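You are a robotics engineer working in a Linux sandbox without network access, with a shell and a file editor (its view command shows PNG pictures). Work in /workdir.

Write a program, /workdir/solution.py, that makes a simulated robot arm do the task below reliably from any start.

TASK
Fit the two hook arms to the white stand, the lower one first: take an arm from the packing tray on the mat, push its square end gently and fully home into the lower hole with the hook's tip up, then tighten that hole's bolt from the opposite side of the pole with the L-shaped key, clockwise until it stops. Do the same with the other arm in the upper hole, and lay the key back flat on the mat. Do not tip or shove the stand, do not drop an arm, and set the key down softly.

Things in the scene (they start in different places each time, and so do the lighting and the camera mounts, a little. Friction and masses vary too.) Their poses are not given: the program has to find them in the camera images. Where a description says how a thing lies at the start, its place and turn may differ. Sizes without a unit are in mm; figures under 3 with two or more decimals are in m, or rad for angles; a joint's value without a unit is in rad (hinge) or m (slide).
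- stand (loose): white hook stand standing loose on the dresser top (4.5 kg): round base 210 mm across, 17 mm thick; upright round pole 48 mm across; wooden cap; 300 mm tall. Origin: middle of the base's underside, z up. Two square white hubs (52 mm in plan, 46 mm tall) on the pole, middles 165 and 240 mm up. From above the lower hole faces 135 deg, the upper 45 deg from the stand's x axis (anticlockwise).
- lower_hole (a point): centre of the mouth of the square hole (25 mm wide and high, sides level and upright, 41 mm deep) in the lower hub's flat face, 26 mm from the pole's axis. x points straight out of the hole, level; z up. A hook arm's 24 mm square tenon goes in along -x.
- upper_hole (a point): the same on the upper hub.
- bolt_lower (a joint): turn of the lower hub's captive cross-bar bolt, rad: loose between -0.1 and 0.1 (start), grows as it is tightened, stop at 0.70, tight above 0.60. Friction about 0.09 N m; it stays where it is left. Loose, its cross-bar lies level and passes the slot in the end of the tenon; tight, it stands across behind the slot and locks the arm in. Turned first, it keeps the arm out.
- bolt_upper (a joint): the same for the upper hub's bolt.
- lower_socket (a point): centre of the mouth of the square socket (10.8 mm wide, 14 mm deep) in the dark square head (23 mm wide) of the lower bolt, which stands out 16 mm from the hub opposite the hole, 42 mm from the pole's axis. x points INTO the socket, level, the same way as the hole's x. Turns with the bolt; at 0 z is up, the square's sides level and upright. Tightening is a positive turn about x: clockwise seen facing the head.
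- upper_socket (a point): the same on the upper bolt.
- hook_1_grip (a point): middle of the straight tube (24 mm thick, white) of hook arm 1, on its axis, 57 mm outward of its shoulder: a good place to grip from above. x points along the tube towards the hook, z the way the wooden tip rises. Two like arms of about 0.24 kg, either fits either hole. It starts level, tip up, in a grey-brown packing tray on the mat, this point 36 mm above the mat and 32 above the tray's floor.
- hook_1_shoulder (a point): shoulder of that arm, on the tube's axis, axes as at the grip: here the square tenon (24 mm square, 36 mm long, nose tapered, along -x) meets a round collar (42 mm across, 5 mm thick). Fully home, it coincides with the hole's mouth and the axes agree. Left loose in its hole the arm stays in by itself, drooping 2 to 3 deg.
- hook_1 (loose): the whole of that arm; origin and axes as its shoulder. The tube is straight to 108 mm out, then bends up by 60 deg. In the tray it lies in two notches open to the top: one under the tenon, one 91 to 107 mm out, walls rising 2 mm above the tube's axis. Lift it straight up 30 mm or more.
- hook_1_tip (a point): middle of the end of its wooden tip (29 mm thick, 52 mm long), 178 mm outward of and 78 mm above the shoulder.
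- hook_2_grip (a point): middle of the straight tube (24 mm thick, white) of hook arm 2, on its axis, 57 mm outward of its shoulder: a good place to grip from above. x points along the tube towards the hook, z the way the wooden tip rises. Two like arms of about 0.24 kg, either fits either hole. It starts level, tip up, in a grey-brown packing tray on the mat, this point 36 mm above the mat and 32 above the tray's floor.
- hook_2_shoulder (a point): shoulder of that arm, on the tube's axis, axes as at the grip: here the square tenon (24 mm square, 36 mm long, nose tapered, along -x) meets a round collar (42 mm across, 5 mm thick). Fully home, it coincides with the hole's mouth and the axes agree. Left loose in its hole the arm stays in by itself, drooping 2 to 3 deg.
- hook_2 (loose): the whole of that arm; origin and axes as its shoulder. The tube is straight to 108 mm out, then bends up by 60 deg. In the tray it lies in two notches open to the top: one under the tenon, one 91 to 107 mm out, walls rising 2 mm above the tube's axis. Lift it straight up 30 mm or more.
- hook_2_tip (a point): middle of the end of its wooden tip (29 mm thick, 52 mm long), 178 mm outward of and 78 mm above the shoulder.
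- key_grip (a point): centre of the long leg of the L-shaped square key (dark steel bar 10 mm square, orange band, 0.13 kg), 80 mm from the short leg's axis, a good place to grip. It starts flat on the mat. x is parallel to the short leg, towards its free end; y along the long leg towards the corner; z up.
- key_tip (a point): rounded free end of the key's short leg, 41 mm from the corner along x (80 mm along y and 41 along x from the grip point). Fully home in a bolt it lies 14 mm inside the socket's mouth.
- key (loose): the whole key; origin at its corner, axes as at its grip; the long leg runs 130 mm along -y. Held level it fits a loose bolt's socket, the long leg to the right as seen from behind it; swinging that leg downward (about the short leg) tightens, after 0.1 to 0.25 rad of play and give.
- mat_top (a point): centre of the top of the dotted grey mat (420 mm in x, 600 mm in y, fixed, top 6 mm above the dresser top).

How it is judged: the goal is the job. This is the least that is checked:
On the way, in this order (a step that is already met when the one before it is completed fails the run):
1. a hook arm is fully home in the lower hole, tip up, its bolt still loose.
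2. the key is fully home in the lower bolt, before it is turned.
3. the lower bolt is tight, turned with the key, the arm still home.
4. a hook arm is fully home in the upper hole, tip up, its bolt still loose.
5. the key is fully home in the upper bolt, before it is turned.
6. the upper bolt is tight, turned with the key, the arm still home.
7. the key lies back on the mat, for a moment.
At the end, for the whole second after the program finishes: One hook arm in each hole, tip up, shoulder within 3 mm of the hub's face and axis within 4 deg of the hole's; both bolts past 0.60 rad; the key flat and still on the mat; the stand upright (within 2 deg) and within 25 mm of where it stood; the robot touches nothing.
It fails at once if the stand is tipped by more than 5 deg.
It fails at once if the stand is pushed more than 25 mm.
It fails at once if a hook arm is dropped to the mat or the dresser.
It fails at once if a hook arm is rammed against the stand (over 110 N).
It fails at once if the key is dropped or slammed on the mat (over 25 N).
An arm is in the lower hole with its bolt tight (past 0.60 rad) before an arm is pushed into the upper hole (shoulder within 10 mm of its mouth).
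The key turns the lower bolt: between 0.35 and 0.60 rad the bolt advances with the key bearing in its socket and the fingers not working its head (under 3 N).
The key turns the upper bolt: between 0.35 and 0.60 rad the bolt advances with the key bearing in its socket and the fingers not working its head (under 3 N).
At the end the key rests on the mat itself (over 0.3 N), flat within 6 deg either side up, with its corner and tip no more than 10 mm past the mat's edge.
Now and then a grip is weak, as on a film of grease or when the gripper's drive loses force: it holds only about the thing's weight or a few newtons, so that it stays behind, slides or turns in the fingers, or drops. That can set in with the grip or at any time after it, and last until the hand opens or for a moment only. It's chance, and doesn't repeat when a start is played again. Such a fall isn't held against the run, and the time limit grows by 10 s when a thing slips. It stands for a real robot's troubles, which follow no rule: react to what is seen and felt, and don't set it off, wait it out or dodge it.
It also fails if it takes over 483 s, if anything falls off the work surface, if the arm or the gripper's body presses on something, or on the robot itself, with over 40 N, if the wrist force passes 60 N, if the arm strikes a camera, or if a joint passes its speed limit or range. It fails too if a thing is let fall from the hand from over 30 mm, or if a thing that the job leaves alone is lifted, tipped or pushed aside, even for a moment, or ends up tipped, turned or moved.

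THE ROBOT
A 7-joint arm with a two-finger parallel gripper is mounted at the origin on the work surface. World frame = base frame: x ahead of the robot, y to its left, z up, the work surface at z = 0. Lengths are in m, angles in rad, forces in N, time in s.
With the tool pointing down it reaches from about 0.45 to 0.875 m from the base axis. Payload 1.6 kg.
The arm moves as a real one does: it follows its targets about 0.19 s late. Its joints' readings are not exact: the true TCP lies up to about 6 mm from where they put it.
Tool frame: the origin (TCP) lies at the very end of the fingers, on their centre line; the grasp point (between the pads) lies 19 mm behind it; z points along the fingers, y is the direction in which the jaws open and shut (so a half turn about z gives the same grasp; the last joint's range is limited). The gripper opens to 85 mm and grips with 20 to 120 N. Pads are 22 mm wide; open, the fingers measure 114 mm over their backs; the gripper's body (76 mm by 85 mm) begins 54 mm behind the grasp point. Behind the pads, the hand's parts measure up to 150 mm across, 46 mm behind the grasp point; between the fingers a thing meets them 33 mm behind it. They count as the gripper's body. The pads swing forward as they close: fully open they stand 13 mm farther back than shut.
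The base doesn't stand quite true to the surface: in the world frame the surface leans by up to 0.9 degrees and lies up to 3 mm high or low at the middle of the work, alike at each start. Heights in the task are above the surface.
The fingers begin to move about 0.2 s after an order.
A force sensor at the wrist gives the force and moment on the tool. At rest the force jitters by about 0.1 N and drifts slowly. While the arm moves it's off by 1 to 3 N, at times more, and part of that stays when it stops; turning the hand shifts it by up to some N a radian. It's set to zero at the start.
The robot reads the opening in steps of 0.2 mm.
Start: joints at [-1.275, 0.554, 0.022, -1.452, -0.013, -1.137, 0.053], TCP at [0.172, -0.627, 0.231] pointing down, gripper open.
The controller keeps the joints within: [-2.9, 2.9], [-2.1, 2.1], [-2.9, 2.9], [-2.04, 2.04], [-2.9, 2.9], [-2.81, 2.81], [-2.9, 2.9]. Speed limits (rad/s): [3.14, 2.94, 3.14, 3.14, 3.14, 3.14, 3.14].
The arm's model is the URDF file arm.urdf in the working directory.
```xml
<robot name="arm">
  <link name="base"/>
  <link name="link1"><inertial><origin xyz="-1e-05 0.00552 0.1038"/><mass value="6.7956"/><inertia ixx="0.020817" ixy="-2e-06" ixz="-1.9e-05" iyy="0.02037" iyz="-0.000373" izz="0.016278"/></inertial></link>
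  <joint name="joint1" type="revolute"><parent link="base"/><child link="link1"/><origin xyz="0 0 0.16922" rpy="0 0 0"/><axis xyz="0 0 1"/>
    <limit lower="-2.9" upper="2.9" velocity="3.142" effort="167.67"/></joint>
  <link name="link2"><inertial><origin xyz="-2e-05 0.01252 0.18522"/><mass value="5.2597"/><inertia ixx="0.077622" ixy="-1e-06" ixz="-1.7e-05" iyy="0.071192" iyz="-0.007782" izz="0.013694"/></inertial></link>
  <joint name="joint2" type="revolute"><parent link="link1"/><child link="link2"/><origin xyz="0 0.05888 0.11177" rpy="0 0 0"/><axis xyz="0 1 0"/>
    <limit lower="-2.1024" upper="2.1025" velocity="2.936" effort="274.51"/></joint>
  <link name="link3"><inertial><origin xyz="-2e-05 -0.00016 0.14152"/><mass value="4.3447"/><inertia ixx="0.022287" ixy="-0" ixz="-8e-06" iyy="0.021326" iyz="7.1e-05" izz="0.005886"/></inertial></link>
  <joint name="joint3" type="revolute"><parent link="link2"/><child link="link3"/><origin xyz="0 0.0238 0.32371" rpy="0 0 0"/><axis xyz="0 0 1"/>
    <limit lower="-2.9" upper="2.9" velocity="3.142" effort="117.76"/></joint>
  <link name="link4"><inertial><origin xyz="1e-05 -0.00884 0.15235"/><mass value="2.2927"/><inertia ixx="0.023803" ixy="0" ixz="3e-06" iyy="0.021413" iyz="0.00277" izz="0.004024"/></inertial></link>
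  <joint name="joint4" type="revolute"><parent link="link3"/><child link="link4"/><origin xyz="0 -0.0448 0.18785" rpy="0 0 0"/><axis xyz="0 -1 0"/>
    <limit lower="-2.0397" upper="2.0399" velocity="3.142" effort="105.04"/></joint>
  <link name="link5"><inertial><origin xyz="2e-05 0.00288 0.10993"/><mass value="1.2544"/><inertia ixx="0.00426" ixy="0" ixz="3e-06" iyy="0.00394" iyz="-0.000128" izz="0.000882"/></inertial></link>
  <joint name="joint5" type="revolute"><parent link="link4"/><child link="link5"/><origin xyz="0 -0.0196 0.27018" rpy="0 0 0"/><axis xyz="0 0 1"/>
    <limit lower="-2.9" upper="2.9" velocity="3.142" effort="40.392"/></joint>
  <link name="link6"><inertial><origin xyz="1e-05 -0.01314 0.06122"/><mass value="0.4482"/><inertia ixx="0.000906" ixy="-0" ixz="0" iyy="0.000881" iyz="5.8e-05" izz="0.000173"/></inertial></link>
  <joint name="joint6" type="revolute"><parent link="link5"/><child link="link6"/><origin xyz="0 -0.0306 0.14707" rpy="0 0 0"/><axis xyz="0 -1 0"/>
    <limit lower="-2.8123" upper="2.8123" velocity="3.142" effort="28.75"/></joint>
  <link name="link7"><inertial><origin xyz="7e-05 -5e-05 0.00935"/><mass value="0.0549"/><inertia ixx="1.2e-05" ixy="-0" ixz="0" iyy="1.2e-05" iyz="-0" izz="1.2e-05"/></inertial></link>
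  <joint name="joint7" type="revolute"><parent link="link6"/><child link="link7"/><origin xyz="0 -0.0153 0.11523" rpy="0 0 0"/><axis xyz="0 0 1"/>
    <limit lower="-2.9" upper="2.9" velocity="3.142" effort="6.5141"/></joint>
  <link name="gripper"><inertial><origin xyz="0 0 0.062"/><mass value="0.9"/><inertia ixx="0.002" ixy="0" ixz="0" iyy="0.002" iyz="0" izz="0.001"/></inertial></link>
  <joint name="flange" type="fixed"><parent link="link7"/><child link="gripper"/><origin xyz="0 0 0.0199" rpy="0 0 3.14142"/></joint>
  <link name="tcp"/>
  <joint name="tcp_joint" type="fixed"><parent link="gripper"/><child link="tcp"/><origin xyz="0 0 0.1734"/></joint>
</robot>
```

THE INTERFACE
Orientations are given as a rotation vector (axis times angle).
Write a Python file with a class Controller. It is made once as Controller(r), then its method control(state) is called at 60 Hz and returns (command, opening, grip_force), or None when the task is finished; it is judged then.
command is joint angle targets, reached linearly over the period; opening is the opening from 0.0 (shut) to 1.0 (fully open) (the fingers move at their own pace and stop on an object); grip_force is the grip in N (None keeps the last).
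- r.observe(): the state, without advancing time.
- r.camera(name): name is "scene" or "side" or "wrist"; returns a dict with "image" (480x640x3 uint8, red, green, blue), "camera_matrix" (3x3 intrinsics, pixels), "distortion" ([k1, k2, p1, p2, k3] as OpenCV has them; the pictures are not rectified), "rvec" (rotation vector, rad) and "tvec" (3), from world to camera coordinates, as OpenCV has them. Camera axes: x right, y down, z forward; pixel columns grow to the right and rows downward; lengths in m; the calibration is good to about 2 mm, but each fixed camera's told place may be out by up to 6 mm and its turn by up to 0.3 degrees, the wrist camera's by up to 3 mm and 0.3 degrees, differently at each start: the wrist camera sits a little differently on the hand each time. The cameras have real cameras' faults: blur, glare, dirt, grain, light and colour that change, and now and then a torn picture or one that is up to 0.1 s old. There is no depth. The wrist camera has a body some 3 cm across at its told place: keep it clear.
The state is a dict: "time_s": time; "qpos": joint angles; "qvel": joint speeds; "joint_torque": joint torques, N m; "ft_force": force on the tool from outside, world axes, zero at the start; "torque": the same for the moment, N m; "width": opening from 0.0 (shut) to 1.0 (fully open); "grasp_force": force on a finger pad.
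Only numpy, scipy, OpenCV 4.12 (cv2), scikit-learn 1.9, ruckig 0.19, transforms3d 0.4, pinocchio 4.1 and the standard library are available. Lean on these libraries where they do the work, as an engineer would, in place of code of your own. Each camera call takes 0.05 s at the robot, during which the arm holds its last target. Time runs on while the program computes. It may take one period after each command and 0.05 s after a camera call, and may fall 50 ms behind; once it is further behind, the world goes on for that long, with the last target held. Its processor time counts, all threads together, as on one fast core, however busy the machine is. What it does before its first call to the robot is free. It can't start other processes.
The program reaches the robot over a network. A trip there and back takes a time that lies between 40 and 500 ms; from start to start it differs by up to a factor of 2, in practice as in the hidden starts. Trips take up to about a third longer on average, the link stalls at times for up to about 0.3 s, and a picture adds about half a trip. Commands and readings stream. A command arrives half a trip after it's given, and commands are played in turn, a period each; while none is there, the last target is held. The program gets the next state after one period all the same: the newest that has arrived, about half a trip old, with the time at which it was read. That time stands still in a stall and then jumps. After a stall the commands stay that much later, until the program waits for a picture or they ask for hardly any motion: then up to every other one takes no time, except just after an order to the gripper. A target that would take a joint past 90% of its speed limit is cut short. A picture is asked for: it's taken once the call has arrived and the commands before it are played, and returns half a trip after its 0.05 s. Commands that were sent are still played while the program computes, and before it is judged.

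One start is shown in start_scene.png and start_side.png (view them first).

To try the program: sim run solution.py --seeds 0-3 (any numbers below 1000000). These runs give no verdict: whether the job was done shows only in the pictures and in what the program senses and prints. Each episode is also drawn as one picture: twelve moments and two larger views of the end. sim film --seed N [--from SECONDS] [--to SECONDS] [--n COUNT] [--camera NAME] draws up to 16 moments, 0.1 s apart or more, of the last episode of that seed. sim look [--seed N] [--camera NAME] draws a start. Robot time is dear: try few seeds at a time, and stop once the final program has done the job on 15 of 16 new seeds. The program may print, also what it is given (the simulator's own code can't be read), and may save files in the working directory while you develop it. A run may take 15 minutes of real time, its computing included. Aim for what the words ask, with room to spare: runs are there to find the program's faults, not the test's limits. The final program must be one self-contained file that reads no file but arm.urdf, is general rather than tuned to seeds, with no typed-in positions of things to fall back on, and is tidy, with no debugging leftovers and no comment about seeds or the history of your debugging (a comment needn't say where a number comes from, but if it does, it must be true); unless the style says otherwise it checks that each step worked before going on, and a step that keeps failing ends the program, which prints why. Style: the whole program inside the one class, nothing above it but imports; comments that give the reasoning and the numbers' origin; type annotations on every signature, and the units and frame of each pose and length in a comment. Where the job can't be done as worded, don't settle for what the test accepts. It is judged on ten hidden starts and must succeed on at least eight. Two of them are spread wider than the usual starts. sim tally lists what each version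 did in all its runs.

View /workdir/start_scene.png

View /workdir/start_side.png

```bash
cd /workdir; ls -la; sim --help; sim run --help; sim film --help; sim look --help; nproc; free -g; python3 -V; cat arm.urdf | head -50
```

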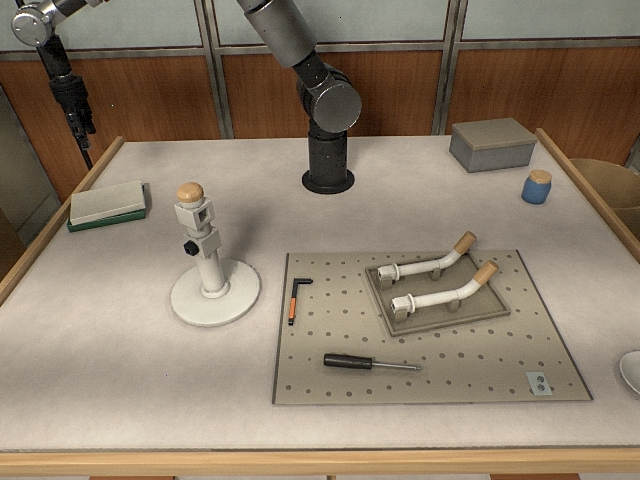

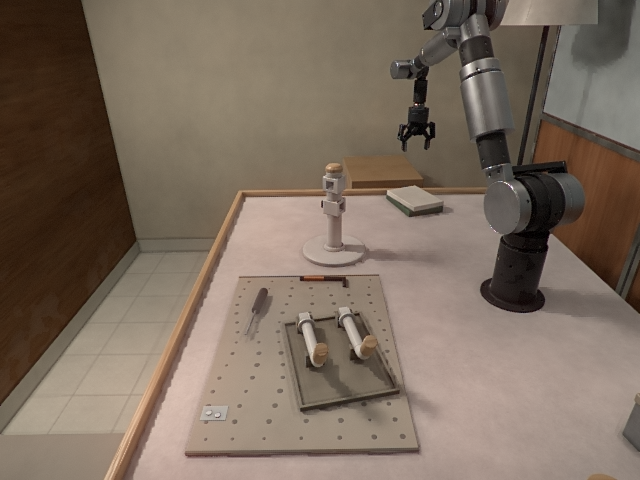

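```text
total 864
drwxr-xr-x  3 agent agent   4096 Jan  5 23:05 .
drwxr-xr-x 23 root  root    4096 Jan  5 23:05 ..
-rw-r--r--  1 agent agent   3477 Jan  1  1970 arm.urdf
drwxr-xr-x  2 agent agent   4096 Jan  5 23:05 pics
-rw-r--r--  1 agent agent 496962 Jan  1  1970 start_scene.png
-rw-r--r--  1 agent agent 366948 Jan  1  1970 start_side.png
usage: sim [-h] {run,look,film,tally} ...

positional arguments:
  {run,look,film,tally}

options:
  -h, --help            show this help message and exit
usage: sim run [-h] [--seeds SEEDS] [--film] program

positional arguments:
  program

options:
  -h, --help     show this help message and exit
  --seeds SEEDS
  --film
usage: sim film [-h] [--seed SEED] [--from START] [--to STOP] [--n N]
                [--camera CAMERA]

options:
  -h, --help       show this help message and exit
  --seed SEED
  --from START
  --to STOP
  --n N
  --camera CAMERA
usage: sim look [-h] [--seed SEED] [--camera CAMERA]

options:
  -h, --help       show this help message and exit
  --seed SEED
  --camera CAMERA
4
               total        used        free      shared  buff/cache   available
Mem:               7           0           7           0           0           7
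Swap:              0           0           0
Python 3.13.15
<robot name="arm">
  <link name="base"/>
  <link name="link1"><inertial><origin xyz="-1e-05 0.00552 0.1038"/><mass value="6.7956"/><inertia ixx="0.020817" ixy="-2e-06" ixz="-1.9e-05" iyy="0.02037" iyz="-0.000373" izz="0.016278"/></inertial></link>
  <joint name="joint1" type="revolute"><parent link="base"/><child link="link1"/><origin xyz="0 0 0.16922" rpy="0 0 0"/><axis xyz="0 0 1"/>
    <limit lower="-2.9" upper="2.9" velocity="3.142" effort="167.67"/></joint>
  <link name="link2"><inertial><origin xyz="-2e-05 0.01252 0.18522"/><mass value="5.2597"/><inertia ixx="0.077622" ixy="-1e-06" ixz="-1.7e-05" iyy="0.071192" iyz="-0.007782" izz="0.013694"/></inertial></link>
  <joint name="joint2" type="revolute"><parent link="link1"/><child link="link2"/><origin xyz="0 0.05888 0.11177" rpy="0 0 0"/><axis xyz="0 1 0"/>
    <limit lower="-2.1024" upper="2.1025" velocity="2.936" effort="274.51"/></joint>
  <link name="link3"><inertial><origin xyz="-2e-05 -0.00016 0.14152"/><mass value="4.3447"/><inertia ixx="0.022287" ixy="-0" ixz="-8e-06" iyy="0.021326" iyz="7.1e-05" izz="0.005886"/></inertial></link>
  <joint name="joint3" type="revolute"><parent link="link2"/><child link="link3"/><origin xyz="0 0.0238 0.32371" rpy="0 0 0"/><axis xyz="0 0 1"/>
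    <limit lower="-2.9" upper="2.9" velocity="3.142" effort="117.76"/></joint>
  <link name="link4"><inertial><origin xyz="1e-05 -0.00884 0.15235"/><mass value="2.2927"/><inertia ixx="0.023803" ixy="0" ixz="3e-06" iyy="0.021413" iyz="0.00277" izz="0.004024"/></inertial></link>
  <joint name="joint4" type="revolute"><parent link="link3"/><child link="link4"/><origin xyz="0 -0.0448 0.18785" rpy="0 0 0"/><axis xyz="0 -1 0"/>
    <limit lower="-2.0397" upper="2.0399" velocity="3.142" effort="105.04"/></joint>
  <link name="link5"><inertial><origin xyz="2e-05 0.00288 0.10993"/><mass value="1.2544"/><inertia ixx="0.00426" ixy="0" ixz="3e-06" iyy="0.00394" iyz="-0.000128" izz="0.000882"/></inertial></link>
  <joint name="joint5" type="revolute"><parent link="link4"/><child link="link5"/><origin xyz="0 -0.0196 0.27018" rpy="0 0 0"/><axis xyz="0 0 1"/>
    <limit lower="-2.9" upper="2.9" velocity="3.142" effort="40.392"/></joint>
  <link name="link6"><inertial><origin xyz="1e-05 -0.01314 0.06122"/><mass value="0.4482"/><inertia ixx="0.000906" ixy="-0" ixz="0" iyy="0.000881" iyz="5.8e-05" izz="0.000173"/></inertial></link>
  <joint name="joint6" type="revolute"><parent link="link5"/><child link="link6"/><origin xyz="0 -0.0306 0.14707" rpy="0 0 0"/><axis xyz="0 -1 0"/>
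    <limit lower="-2.8123" upper="2.8123" velocity="3.142" effort="28.75"/></joint>
  <link name="link7"><inertial><origin xyz="7e-05 -5e-05 0.00935"/><mass value="0.0549"/><inertia ixx="1.2e-05" ixy="-0" ixz="0" iyy="1.2e-05" iyz="-0" izz="1.2e-05"/></inertial></link>
  <joint name="joint7" type="revolute"><parent link="link6"/><child link="link7"/><origin xyz="0 -0.0153 0.11523" rpy="0 0 0"/><axis xyz="0 0 1"/>
    <limit lower="-2.9" upper="2.9" velocity="3.142" effort="6.5141"/></joint>
  <link name="gripper"><inertial><origin xyz="0 0 0.062"/><mass value="0.9"/><inertia ixx="0.002" ixy="0" ixz="0" iyy="0.002" iyz="0" izz="0.001"/></inertial></link>
  <joint name="flange" type="fixed"><parent link="link7"/><child link="gripper"/><origin xyz="0 0 0.0199" rpy="0 0 3.14142"/></joint>
  <link name="tcp"/>
  <joint name="tcp_joint" type="fixed"><parent link="gripper"/><child link="tcp"/><origin xyz="0 0 0.1734"/></joint>
</robot>
```

```bash
cd /workdir; ls pics; for s in 1 2 3 4 5 6; do sim look --seed $s; done; sim look --seed 1 --camera wrist; ls pics; sim tally; which sim; python3 -c "import cv2,pinocchio,ruckig,scipy; print(cv2.__version__, scipy.__version__)"; python3 -c "import matplotlib"
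```

```text
picture: /workdir/pics/look_1.png
picture: /workdir/pics/look_2.png
picture: /workdir/pics/look_3.png
picture: /workdir/pics/look_4.png
picture: /workdir/pics/look_5.png
picture: /workdir/pics/look_6.png
picture: /workdir/pics/look_7.png
look_1.png
look_2.png
look_3.png
look_4.png
look_5.png
look_6.png
look_7.png
no runs yet
/bin/sim
4.12.0 1.16.1
Traceback (most recent call last):
  File "<string>", line 1, in <module>
    import matplotlib
ModuleNotFoundError: No module named 'matplotlib'
```

```bash
cd /workdir; python3 -c "
import cv2,numpy as np
im=[cv2.imread(f'pics/look_{i}.png') for i in range(1,8)]
print([i.shape for i in im])
if im[0].shape[1]==640: cv2.imwrite('m.png',np.vstack([np.hstack(im[:3]),np.hstack(im[3:6])]))
else: cv2.imwrite('m.png',np.vstack(im[:6]))
"
```

View /workdir/m.png

View /workdir/pics/look_7.png

```text
[(480, 640, 3), (480, 640, 3), (480, 640, 3), (480, 640, 3), (480, 640, 3), (480, 640, 3), (480, 640, 3)]
```

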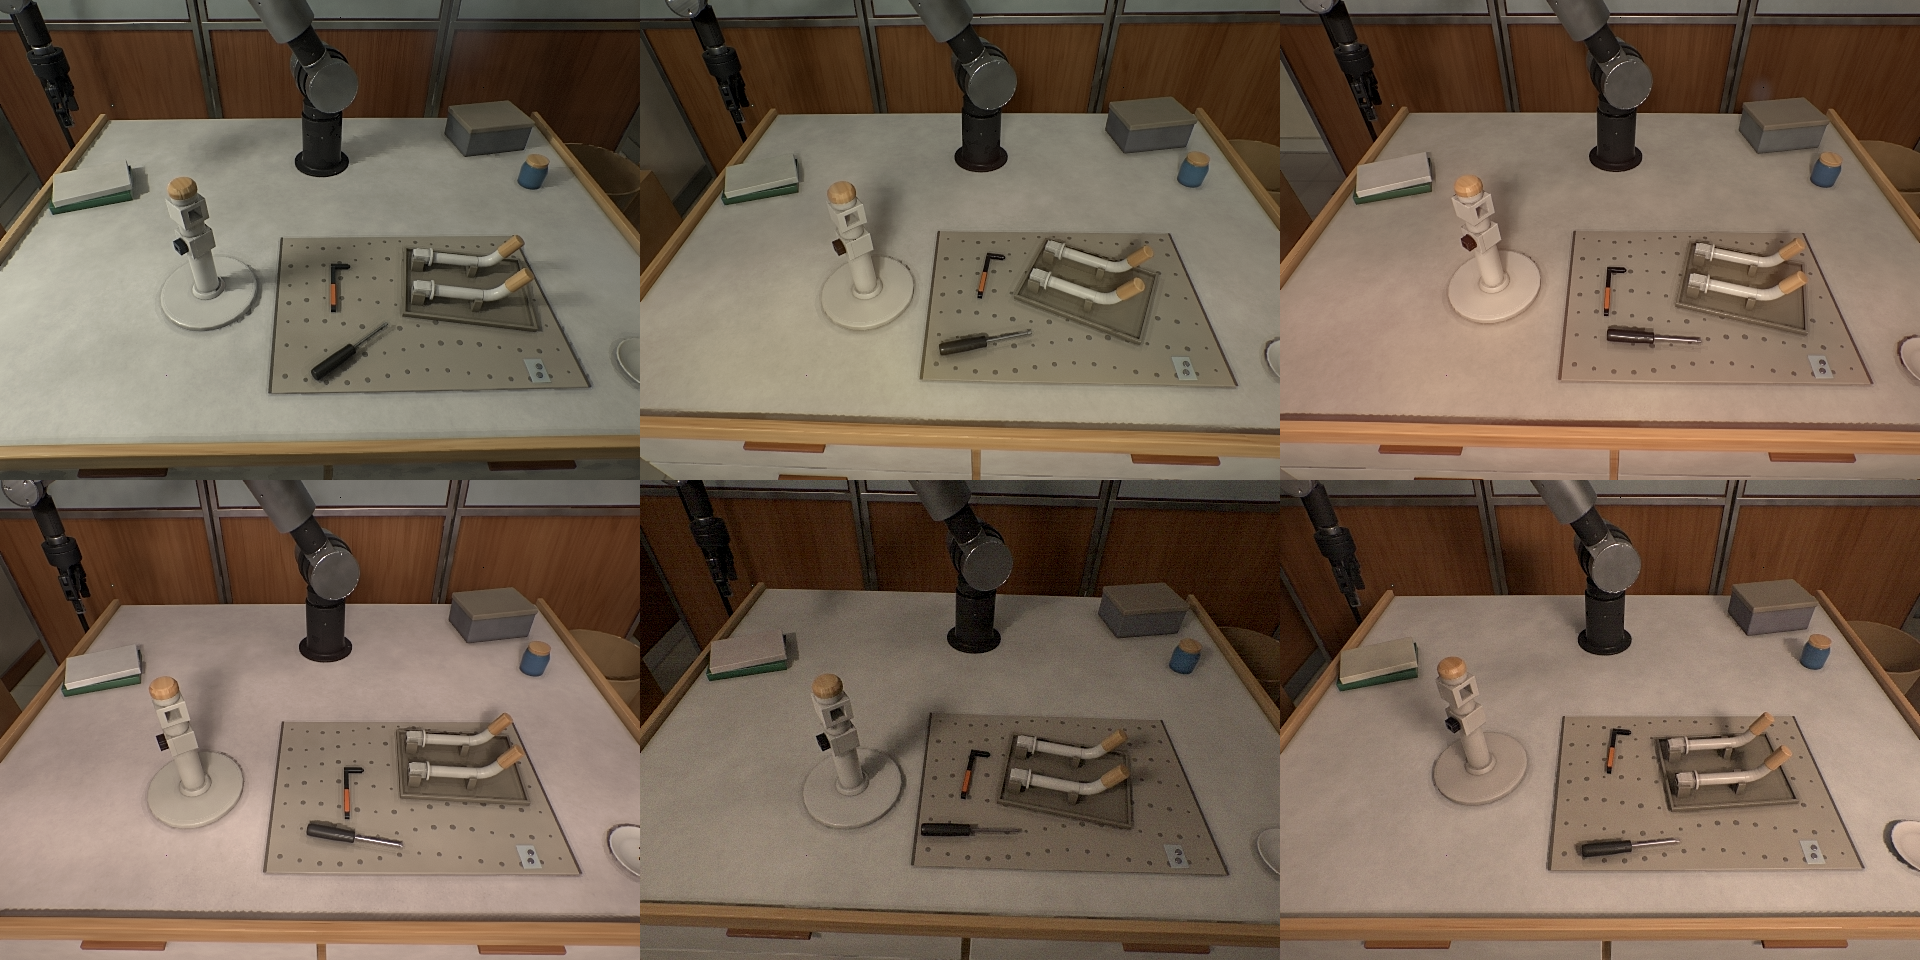

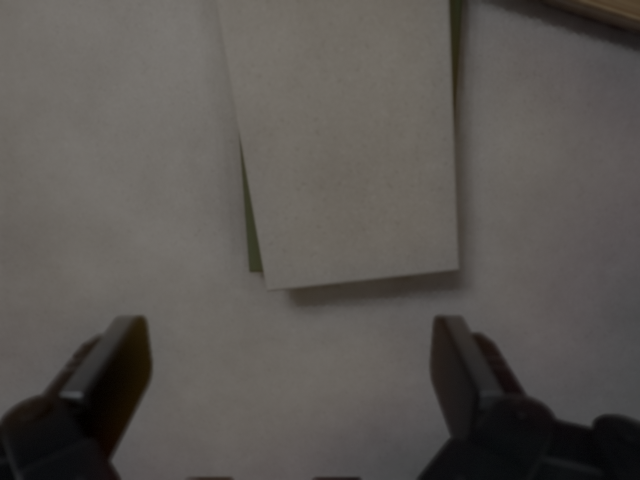

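```bash
cd /workdir; mkdir -p dev data; cat > dev/p0.py <<'E'
import numpy as np, pickle, cv2, pinocchio as pin, os
class Controller:
    def __init__(s,r):
        s.r=r; s.m=pin.buildModelFromUrdf('arm.urdf'); s.d=s.m.createData(); s.n=0
    def control(s,st):
        np.set_printoptions(precision=4,suppress=True)
        s.n+=1
        if s.n<5:
            print(st); return st['qpos'],1.0,None
        pin.framesForwardKinematics(s.m,s.d,np.array(st['qpos'])); T=s.d.oMf[s.m.getFrameId('tcp')].homogeneous
        print(T, os.getcwd())
        o={}
        for n in ['scene','side','wrist']:
            c=s.r.camera(n); o[n]=c
            C=np.eye(4); C[:3,:3]=cv2.Rodrigues(np.array(c['rvec']))[0]; C[:3,3]=c['tvec']; C=np.linalg.inv(C)
            print(n,list(c),c['camera_matrix'],c['distortion'],C,s.r.observe()['time_s'],sep='\n')
        print(np.linalg.inv(T)@C)
        pickle.dump(o,open('data/p0.pkl','wb'))
E
time sim run dev/p0.py --seeds 1; ls data
```

```text
seed 1: ran (3.41 s)
  peaks (forces smoothed over 0.04 s; joint_speed as a share of its limit): {'wrist_N': 0.02, 'joint_speed': 0.0}
  printed:
    {'time_s': 0.0, 'qpos': array([-1.2748,  0.5537,  0.0225, -1.4515, -0.0129, -1.1366,  0.0528]), 'qvel': array([-0.0007,  0.    ,  0.0011,  0.0008,  0.0006,  0.0006,  0.0003]), 'joint_torque': array([  0.2469, -45.4939,  -1.5196,  14.2938,  -0.5062,  -0.0078,
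             0.0191]), 'ft_force': array([0., 0., 0.]), 'torque': array([ 0.0027, -0.0063,  0.0019]), 'grasp_force': 0.0, 'width': 0.9990632318501169}
    {'time_s': 0.0, 'qpos': array([-1.2748,  0.5537,  0.0225, -1.4515, -0.0129, -1.1366,  0.0528]), 'qvel': array([-0.0007,  0.    ,  0.0011,  0.0008,  0.0006,  0.0006,  0.0003]), 'joint_torque': array([  0.2469, -45.4939,  -1.5196,  14.2938,  -0.5062,  -0.0078,
             0.0191]), 'ft_force': array([0., 0., 0.]), 'torque': array([ 0.0027, -0.0063,  0.0019]), 'grasp_force': 0.0, 'width': 0.9990632318501169}
    {'time_s': 0.0, 'qpos': array([-1.2748,  0.5537,  0.0225, -1.4515, -0.0129, -1.1366,  0.0528]), 'qvel': array([-0.0007,  0.    ,  0.0011,  0.0008,  0.0006,  0.0006,  0.0003]), 'joint_torque': array([  0.2469, -45.4939,  -1.5196,  14.2938,  -0.5062,  -0.0078,
             0.0191]), 'ft_force': array([0., 0., 0.]), 'torque': array([ 0.0027, -0.0063,  0.0019]), 'grasp_force': 0.0, 'width': 0.9990632318501169}
    {'time_s': 0.0, 'qpos': array([-1.2748,  0.5537,  0.0225, -1.4515, -0.0129, -1.1366,  0.0528]), 'qvel': array([-0.0007,  0.    ,  0.0011,  0.0008,  0.0006,  0.0006,  0.0003]), 'joint_torque': array([  0.2469, -45.4939,  -1.5196,  14.2938,  -0.5062,  -0.0078,
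             0.0191]), 'ft_force': array([0., 0., 0.]), 'torque': array([ 0.0027, -0.0063,  0.0019]), 'grasp_force': 0.0, 'width': 0.9990632318501169}
    [[ 0.2647 -0.9643  0.0001  0.1721]
     [-0.9643 -0.2647  0.0001 -0.6268]
     [-0.0001 -0.0001 -1.      0.2312]
     [ 0.      0.      0.      1.    ]] /workdir
    scene
    ['image', 'camera_matrix', 'distortion', 'rvec', 'tvec']
    [[432.1133   0.     324.1533]
     [  0.     431.5667 239.7867]
     [  0.       0.       1.    ]]
    [-0.0562  0.0644  0.0006  0.0008 -0.0208]
    [[ 0.0193  0.6715 -0.7408  1.1748]
     [ 0.9997 -0.0039  0.0225 -0.0221]
     [ 0.0122 -0.741  -0.6714  0.7282]
     [ 0.      0.      0.      1.    ]]
    0.525
    side
    ['image', 'camera_matrix', 'distortion', 'rvec', 'tvec']
    [[432.1133   0.     324.1533]
     [  0.     431.5667 239.7867]
     [  0.       0.       1.    ]]
    [-0.0562  0.0644  0.0006  0.0008 -0.0208]
    [[-0.9999  0.0075  0.0078  0.528 ]
     [-0.0034  0.4647 -0.8855  1.0088]
     [-0.0103 -0.8855 -0.4646  0.6893]
     [ 0.      0.      0.      1.    ]]
    1.2333
    wrist
    ['image', 'camera_matrix', 'distortion', 'rvec', 'tvec']
    [[493.69   0.   316.42]
     [  0.   493.69 217.2 ]
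     [  0.     0.     1.  ]]
    [0. 0. 0. 0. 0.]
    [[-0.9645 -0.2504 -0.084   0.1888]
     [-0.2641  0.9146  0.3063 -0.7074]
     [ 0.0001  0.3176 -0.9482  0.3742]
     [ 0.      0.      0.      1.    ]]
    1.9083
    [[-0.0007 -0.9483 -0.3175  0.0822]
     [ 1.     -0.0007 -0.      0.0052]
     [-0.0002 -0.3175  0.9483 -0.143 ]
     [ 0.      0.      0.      1.    ]]
seed 1 drawn, picture: /workdir/pics/film_1_1.png
1 run
p0.pkl

real	0m6.055s
user	0m0.024s
sys	0m0.008s
```

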